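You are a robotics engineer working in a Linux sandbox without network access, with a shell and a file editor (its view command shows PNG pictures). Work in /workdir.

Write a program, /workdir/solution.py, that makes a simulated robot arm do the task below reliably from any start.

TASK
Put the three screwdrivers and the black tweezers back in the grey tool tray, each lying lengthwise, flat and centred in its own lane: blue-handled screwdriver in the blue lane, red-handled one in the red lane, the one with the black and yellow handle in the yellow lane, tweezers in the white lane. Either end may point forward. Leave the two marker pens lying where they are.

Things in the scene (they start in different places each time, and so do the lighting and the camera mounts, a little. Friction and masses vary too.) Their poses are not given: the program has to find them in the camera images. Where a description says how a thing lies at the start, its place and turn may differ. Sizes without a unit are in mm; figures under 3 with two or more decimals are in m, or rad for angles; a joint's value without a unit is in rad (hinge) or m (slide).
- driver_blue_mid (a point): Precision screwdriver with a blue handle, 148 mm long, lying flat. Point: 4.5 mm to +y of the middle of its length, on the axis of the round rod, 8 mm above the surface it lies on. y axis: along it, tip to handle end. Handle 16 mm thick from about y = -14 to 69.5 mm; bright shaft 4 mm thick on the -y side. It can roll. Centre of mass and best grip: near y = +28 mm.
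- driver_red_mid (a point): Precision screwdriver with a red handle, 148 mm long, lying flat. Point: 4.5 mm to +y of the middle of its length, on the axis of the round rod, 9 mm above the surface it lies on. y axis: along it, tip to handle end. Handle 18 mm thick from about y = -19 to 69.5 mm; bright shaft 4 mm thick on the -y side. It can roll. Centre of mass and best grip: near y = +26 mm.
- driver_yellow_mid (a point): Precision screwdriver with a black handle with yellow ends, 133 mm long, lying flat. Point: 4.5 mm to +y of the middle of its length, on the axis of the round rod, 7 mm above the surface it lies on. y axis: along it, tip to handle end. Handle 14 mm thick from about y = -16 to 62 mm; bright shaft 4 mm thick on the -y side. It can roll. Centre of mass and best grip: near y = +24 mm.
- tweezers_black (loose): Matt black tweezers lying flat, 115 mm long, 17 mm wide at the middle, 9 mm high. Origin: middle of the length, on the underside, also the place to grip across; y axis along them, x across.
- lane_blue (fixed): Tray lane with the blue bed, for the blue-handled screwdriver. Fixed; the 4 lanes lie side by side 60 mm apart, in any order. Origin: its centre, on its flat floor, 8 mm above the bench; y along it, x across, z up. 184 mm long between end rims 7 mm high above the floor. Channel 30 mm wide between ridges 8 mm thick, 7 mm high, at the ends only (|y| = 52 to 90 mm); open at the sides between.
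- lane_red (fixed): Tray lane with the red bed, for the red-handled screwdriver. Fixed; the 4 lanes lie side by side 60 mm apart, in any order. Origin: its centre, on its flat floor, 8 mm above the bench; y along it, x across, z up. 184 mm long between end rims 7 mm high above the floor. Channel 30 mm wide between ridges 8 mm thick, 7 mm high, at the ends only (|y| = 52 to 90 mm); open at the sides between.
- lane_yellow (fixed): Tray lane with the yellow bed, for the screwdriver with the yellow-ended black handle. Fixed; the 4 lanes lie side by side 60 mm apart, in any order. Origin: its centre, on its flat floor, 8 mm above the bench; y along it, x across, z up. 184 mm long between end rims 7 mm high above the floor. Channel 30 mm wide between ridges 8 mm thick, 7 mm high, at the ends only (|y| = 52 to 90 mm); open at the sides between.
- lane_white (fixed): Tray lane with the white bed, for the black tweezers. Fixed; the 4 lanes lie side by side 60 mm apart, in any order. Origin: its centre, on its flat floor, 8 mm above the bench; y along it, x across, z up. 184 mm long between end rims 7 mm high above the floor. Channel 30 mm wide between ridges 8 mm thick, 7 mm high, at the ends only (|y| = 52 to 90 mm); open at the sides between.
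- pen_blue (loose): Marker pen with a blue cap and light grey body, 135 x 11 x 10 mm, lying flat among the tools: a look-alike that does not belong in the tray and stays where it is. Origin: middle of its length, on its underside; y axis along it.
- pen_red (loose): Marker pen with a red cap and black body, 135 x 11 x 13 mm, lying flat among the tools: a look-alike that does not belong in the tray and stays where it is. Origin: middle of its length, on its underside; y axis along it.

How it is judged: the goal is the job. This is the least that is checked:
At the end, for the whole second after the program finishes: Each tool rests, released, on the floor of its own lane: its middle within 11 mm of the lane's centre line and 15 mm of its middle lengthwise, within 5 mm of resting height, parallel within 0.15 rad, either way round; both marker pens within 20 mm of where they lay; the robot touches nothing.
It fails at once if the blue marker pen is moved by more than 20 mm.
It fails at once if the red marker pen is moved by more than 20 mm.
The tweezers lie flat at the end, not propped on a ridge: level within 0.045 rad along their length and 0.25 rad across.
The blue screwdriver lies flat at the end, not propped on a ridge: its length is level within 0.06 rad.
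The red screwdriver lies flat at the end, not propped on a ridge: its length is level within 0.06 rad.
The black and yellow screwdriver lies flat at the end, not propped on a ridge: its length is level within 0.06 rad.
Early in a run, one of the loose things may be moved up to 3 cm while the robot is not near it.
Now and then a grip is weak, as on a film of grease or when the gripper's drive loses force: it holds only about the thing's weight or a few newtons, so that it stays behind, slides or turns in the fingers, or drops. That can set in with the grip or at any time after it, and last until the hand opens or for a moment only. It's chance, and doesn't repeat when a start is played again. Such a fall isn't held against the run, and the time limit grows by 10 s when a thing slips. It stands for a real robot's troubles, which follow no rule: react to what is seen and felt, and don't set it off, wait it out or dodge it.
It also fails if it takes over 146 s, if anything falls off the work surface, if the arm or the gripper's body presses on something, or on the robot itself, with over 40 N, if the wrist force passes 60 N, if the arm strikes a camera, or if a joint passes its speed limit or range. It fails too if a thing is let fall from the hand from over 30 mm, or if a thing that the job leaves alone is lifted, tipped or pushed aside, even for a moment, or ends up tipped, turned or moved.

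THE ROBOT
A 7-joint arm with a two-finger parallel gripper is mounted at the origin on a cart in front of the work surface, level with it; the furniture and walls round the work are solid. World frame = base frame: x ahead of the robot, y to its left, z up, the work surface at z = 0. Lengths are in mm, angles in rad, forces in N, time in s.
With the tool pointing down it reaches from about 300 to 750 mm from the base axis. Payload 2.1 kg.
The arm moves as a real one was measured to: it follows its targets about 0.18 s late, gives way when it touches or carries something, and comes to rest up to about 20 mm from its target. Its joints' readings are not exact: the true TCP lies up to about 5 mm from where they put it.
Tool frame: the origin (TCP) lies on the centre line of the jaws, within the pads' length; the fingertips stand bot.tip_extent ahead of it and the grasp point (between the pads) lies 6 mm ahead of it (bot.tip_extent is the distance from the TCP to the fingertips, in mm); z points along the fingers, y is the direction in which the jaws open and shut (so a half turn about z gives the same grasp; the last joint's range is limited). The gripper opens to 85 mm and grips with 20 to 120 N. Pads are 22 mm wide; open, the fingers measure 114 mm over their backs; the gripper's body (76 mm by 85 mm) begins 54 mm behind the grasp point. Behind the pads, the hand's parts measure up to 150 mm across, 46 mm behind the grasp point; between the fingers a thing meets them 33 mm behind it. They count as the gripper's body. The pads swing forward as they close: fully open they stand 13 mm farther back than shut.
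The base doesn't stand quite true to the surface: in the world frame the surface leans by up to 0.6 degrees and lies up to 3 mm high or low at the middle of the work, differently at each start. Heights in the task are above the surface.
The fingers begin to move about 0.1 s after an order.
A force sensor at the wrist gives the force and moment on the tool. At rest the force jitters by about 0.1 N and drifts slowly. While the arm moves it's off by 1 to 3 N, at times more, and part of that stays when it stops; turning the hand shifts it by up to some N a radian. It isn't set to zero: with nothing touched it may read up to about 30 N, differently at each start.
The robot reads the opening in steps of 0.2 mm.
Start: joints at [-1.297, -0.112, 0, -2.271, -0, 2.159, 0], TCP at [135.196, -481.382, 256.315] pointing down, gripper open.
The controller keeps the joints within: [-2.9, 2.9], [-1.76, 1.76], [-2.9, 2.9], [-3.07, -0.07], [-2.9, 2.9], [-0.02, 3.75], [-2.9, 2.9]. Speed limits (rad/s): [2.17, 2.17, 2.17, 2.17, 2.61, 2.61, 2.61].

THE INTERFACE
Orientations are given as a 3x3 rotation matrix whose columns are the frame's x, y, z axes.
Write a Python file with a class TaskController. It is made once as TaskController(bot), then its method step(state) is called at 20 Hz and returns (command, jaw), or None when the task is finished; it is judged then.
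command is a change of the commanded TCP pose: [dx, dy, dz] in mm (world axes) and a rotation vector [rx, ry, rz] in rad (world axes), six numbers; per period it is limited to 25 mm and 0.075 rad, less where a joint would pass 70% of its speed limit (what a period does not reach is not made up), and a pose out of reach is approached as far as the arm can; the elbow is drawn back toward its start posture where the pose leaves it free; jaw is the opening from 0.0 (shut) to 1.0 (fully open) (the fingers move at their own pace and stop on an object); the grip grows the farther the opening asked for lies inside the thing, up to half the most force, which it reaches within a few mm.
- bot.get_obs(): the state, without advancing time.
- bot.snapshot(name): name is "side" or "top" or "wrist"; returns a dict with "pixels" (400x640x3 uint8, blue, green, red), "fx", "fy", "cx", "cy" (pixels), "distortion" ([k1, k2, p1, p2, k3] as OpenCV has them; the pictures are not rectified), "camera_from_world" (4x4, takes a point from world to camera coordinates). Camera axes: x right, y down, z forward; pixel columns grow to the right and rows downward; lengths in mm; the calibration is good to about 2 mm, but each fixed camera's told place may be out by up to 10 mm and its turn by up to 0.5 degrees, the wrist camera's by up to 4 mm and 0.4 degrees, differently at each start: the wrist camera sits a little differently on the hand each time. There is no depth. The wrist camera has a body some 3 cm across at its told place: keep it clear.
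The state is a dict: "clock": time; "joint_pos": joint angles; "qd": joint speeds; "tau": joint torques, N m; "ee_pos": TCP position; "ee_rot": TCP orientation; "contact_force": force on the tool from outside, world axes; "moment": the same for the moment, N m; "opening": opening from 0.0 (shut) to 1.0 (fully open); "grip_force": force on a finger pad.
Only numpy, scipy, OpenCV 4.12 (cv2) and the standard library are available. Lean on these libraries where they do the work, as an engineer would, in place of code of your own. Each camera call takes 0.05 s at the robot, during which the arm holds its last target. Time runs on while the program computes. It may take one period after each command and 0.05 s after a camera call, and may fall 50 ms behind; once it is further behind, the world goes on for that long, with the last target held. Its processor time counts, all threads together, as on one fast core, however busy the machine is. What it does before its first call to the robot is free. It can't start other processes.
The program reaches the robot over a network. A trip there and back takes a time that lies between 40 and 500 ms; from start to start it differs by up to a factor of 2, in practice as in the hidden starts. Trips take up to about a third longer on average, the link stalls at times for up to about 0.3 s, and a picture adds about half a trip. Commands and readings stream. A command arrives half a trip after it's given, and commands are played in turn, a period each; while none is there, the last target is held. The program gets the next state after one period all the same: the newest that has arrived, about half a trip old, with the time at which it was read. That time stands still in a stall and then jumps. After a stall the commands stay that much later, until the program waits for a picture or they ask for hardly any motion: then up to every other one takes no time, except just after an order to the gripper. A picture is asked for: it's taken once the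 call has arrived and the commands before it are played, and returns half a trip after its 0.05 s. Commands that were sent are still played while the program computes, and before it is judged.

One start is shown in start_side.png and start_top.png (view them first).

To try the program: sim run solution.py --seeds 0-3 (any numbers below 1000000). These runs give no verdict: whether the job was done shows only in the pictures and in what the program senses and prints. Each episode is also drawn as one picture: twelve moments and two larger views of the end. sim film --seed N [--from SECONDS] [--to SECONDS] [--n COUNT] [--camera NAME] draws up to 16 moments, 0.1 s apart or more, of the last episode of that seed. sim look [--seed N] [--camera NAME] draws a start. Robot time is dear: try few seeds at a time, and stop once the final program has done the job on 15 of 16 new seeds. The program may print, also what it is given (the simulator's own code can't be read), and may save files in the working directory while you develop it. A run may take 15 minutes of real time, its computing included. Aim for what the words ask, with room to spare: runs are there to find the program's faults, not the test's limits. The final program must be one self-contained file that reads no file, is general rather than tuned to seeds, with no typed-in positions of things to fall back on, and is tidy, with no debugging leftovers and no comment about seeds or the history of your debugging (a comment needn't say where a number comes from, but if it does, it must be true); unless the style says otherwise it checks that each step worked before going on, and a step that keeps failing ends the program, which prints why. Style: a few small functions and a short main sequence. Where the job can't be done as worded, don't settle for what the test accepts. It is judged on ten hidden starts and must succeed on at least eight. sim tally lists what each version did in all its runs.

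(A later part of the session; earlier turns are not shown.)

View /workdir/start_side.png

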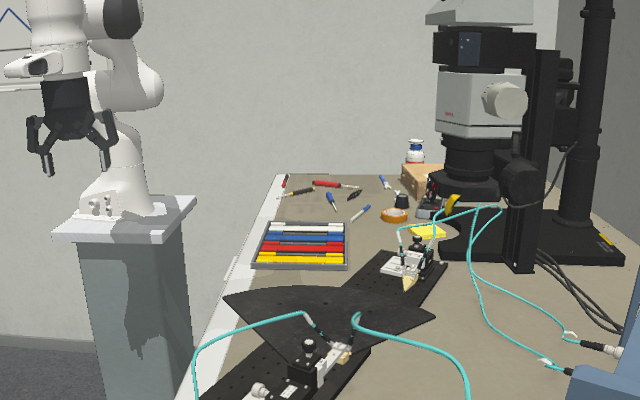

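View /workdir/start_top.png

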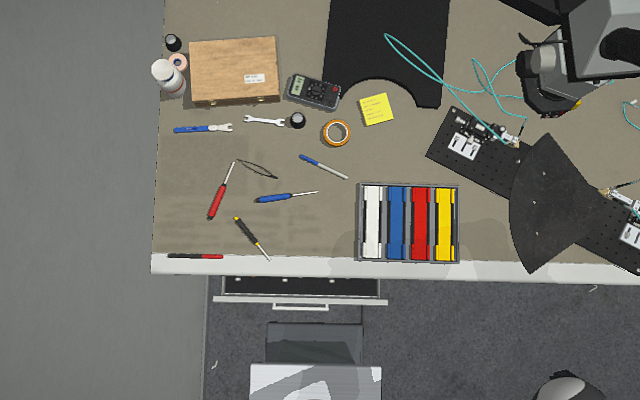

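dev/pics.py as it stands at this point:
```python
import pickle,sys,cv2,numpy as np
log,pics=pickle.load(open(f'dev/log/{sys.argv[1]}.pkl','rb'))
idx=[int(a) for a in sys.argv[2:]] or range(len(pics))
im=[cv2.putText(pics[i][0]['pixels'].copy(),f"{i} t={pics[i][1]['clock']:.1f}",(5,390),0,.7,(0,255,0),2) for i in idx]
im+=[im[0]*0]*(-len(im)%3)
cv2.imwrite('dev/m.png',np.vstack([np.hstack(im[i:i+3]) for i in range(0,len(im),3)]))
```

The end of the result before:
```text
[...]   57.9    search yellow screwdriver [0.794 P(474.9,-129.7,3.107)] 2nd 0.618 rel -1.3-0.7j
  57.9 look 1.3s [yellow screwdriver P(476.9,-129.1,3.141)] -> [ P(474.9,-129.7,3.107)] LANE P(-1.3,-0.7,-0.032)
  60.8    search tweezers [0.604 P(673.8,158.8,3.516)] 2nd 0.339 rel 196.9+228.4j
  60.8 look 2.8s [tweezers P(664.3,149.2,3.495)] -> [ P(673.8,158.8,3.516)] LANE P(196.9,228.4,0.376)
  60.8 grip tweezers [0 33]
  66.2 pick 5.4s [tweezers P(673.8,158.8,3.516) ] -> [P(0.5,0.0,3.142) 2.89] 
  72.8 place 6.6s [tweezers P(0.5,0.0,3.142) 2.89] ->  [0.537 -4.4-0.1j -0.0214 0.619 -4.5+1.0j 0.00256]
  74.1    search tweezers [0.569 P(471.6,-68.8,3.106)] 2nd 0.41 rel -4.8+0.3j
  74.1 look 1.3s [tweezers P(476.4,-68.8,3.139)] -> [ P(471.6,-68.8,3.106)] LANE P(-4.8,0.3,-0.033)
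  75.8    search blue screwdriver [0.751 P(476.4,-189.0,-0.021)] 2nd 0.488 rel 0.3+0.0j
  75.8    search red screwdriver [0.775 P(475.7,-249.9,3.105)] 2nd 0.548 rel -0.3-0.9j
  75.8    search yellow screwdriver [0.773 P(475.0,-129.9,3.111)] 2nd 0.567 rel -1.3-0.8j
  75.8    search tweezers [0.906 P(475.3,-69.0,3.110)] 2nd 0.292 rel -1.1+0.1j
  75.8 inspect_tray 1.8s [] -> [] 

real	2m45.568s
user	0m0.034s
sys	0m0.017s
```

```bash
cd /workdir; cat > dev/weak.py <<'E'
import pickle,sys,numpy as np,itertools
for tag in sys.argv[1:]:
    log,pics=pickle.load(open(f'dev/log/{tag}.pkl','rb'))
    for k,g in itertools.groupby(log,key=lambda l:l[3]==0):
        if k:
            g=list(g)[7:]; out=[]; last=None
            for st,*_ in g:
                c=(st['opening']*85,st['grip_force'])
                if last is None or abs(c[0]-last[0])>.5 or abs(c[1]-last[1])>6: out.append(f"{st['clock']:.1f}:{c[0]:.1f}/{c[1]:.0f}"); last=c
            print(tag,' '.join(out),f"..{g[-1][0]['clock']:.1f}")
E
python3 dev/weak.py 0417 1350 2898 3375 3040; grep -h touch_down dev/log/{1350,2898,3375,3040}.txt | cut -c1-150; python3 dev/pics.py 2898 1 4 6 7 10 13 14 15 16
```

View /workdir/dev/m.png

```text
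0417 12.0:15.6/62 12.7:17.1/15 12.8:17.6/4 12.8:15.4/62 ..21.7
0417 31.8:32.0/3 32.1:29.5/1 32.1:22.6/1 32.2:14.1/42 32.2:13.4/58 ..38.6
0417 49.2:21.8/1 49.3:15.6/0 49.3:11.4/59 ..57.6
0417 67.6:33.0/3 67.7:28.3/0 67.7:21.1/0 67.8:14.4/62 68.0:15.9/20 68.1:16.4/7 ..74.4
1350 16.0:25.8/0 16.1:17.1/14 16.1:15.6/58 ..24.0
1350 34.7:11.4/58 ..41.6
1350 52.9:33.0/3 53.0:27.0/0 53.0:18.6/0 53.1:14.4/60 ..60.7
1350 71.4:15.1/13 71.4:13.4/58 71.7:15.1/15 71.7:15.6/7 72.3:13.1/61 ..78.4
2898 14.8:15.6/59 16.8:16.9/22 16.8:17.6/6 16.9:15.4/61 ..20.4
2898 31.4:27.3/0 31.5:20.1/0 31.6:13.4/62 ..39.2
2898 49.2:11.4/59 ..55.4
2898 65.1:24.8/0 65.1:17.3/0 65.2:14.4/59 ..71.6
3375 16.5:15.6/59 ..22.6
3375 32.3:13.4/59 ..38.3
3375 48.0:11.4/59 50.8:11.6/50 50.9:13.6/6 51.0:11.2/58 ..54.0
3375 64.8:14.4/60 ..71.7
3040 16.3:15.6/59 ..24.3
3040 35.0:11.4/59 ..42.8
3040 52.5:17.3/1 52.5:14.4/60 ..58.3
3040 68.6:25.0/1 68.7:17.6/0 68.7:13.4/59 ..75.5
  15.7 touch_down 3.4s [1.31] ->  err 0.2-0.9j h 1.9 yaw 0.006 tilt [-11.54  -2.51] trim [8.98 4.61 0.   0.01] open 34.0 F 4
  24.1 touch_down 2.1s [9.88 ] ->  err 0.1-0.1j h 10.3 yaw -0.000 tilt [-9.61 12.65] trim [ 8.35 -5.02  0.   -0.01] open 15.6 F 59
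  34.4 touch_down 3.4s [1.88] ->  err -1.4+0.6j h 2.0 yaw -0.001 tilt [-8.59 -9.99] trim [2.74 2.6  0.   0.01] open 30.0 F 3
  41.7 touch_down 2.2s [9.99 ] ->  err 0.2-0.2j h 9.8 yaw -0.001 tilt [-10.03  11.63] trim [ 8.89 -4.13  0.   -0.01] open 11.4 F 62
  52.6 touch_down 4.0s [1.99] ->  err -1.0+2.4j h 5.1 yaw -0.000 tilt [-11.27 -11.32] trim [5.29 3.97 0.   0.01] open 33.0 F 2
  60.7 touch_down 2.4s [13.1 ] ->  err -0.6-0.1j h 10.6 yaw -0.000 tilt [-10.86  10.6 ] trim [ 1.93 -1.11  0.   -0.01] open 14.4 F 61
  71.0 touch_down 3.6s [5.13] ->  err -0.8+2.1j h 2.7 yaw -0.000 tilt [-12.91  -8.14] trim [9.21 2.73 0.   0.01] open 32.0 F 3
  78.5 touch_down 2.0s [10.7 ] ->  err 0.6-0.1j h 13.5 yaw -0.001 tilt [-12.63   9.23] trim [ 2.1  -0.72  0.   -0.01] open 13.1 F 61
  14.5 touch_down 3.5s [5.19] ->  err 0.1-0.1j h 1.6 yaw -0.000 tilt [-11.44   2.29] trim [ 9.2   2.01  0.   -0.02] open 34.0 F 3
  20.5 touch_down 1.8s [9.65 ] ->  err 0.2+0.4j h 17.9 yaw -0.001 tilt [-14.46   2.  ] trim [ 8.16 -4.86  0.    0.02] open 15.4 F 61
  31.1 touch_down 3.6s [1.65] ->  err 0.4+0.1j h 1.9 yaw -0.008 tilt [-9.61 -9.94] trim [ 8.16  6.38  0.   -0.  ] open 32.0 F 2
  39.2 touch_down 2.0s [9.91 ] ->  err 0.1-0.3j h 13.0 yaw 0.004 tilt [-10.4   10.44] trim [ 8.57 -4.69  0.    0.  ] open 13.4 F 59
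  48.8 touch_down 3.3s [1.91] ->  err 0.4+0.2j h 3.1 yaw -0.001 tilt [-16.58   9.26] trim [10.25  1.36  0.   -0.01] open 30.0 F 2
  55.5 touch_down 2.2s [11.1 ] ->  err 0.6-0.0j h 12.2 yaw 0.001 tilt [-11.71   7.01] trim [ 1.6  -1.46  0.    0.02] open 11.4 F 59
  64.6 touch_down 3.2s [3.12] ->  err -3.1+0.5j h 3.7 yaw 0.000 tilt [-12.79 -10.22] trim [7.31 3.48 0.   0.01] open 33.0 F 5
  71.7 touch_down 2.3s [11.7 ] ->  err -0.0+0.3j h 11.9 yaw -0.000 tilt [-12.95  -0.57] trim [ 1.72 -0.76  0.    0.02] open 14.4 F 60
  16.1 touch_down 4.8s [5.55] ->  err 0.3-0.4j h 3.2 yaw -0.000 tilt [-15.42  -6.38] trim [10.29  1.54  0.    0.01] open 34.0 F 2
  22.6 touch_down 2.1s [11.2 ] ->  err 0.6-0.1j h 13.8 yaw -0.001 tilt [-10.52  12.01] trim [ 1.73 -1.3   0.   -0.01] open 15.6 F 62
  32.0 touch_down 3.5s [3.21] ->  err -1.0-1.2j h 3.0 yaw -0.001 tilt [-12.79   0.39] trim [ 8.76  3.54  0.   -0.02] open 32.0 F 2
  38.3 touch_down 2.2s [11 ] ->  err 0.2+0.1j h 13.8 yaw 0.000 tilt [-15.15  -5.59] trim [2.14 0.08 0.   0.01] open 13.4 F 59
  47.7 touch_down 3.3s [3.03] ->  err 0.2-1.3j h 3.2 yaw 0.001 tilt [-13.25  -3.33] trim [ 7.76  6.25  0.   -0.02] open 30.0 F 3
  54.0 touch_down 1.9s [11.2 ] ->  err 0.9+0.2j h 16.4 yaw -0.000 tilt [-14.43  -5.71] trim [2.32 0.16 0.   0.02] open 11.2 F 61
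  64.5 touch_down 3.9s [3.17] ->  err 0.2-0.6j h 2.8 yaw -0.000 tilt [-16.97  -9.24] trim [9.99 3.77 0.   0.02] open 33.0 F 2
  71.8 touch_down 2.2s [10.8 ] ->  err 0.8-0.1j h 12.7 yaw -0.001 tilt [-12.45   7.54] trim [ 1.76 -0.27  0.   -0.01] open 14.4 F 62
  16.0 touch_down 3.4s [0.8] ->  err 0.3+0.2j h -0.1 yaw -0.006 tilt [-9.26 -8.98] trim [ 7.96  6.47  0.   -0.01] open 34.0 F 2
  24.3 touch_down 1.9s [7.86 ] ->  err -0.1-0.1j h 11.1 yaw 0.005 tilt [-9.7  13.16] trim [ 7.75 -6.24  0.   -0.  ] open 15.6 F 62
  34.7 touch_down 3.3s [-0.144] ->  err 0.3-0.3j h 0.6 yaw -0.000 tilt [-10.41 -12.16] trim [8.8  6.27 0.   0.01] open 30.0 F 2
  42.8 touch_down 2.1s [8.62 ] ->  err -0.5-0.0j h 10.7 yaw -0.002 tilt [-9.41 13.23] trim [ 8.14 -5.05  0.   -0.01] open 11.4 F 60
  52.1 touch_down 3.5s [0.621] ->  err -1.5-0.2j h 0.4 yaw -0.001 tilt [-12.45   5.87] trim [ 3.12  0.99  0.   -0.02] open 33.0 F 3
  58.3 touch_down 2.1s [8.39 ] ->  err 0.2+0.3j h 10.3 yaw -0.001 tilt [-13.02   2.21] trim [ 8.62 -4.02  0.    0.02] open 14.4 F 61
  68.3 touch_down 3.9s [0.391] ->  err -1.1+2.4j h 0.8 yaw -0.001 tilt [-13.43  -8.8 ] trim [5.78 2.56 0.   0.02] open 32.0 F 2
  75.5 touch_down 2.2s [8.77 ] ->  err -0.7+0.0j h 10.0 yaw -0.001 tilt [-11.58  10.64] trim [ 2.14 -1.12  0.   -0.01] open 13.4 F 62
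```

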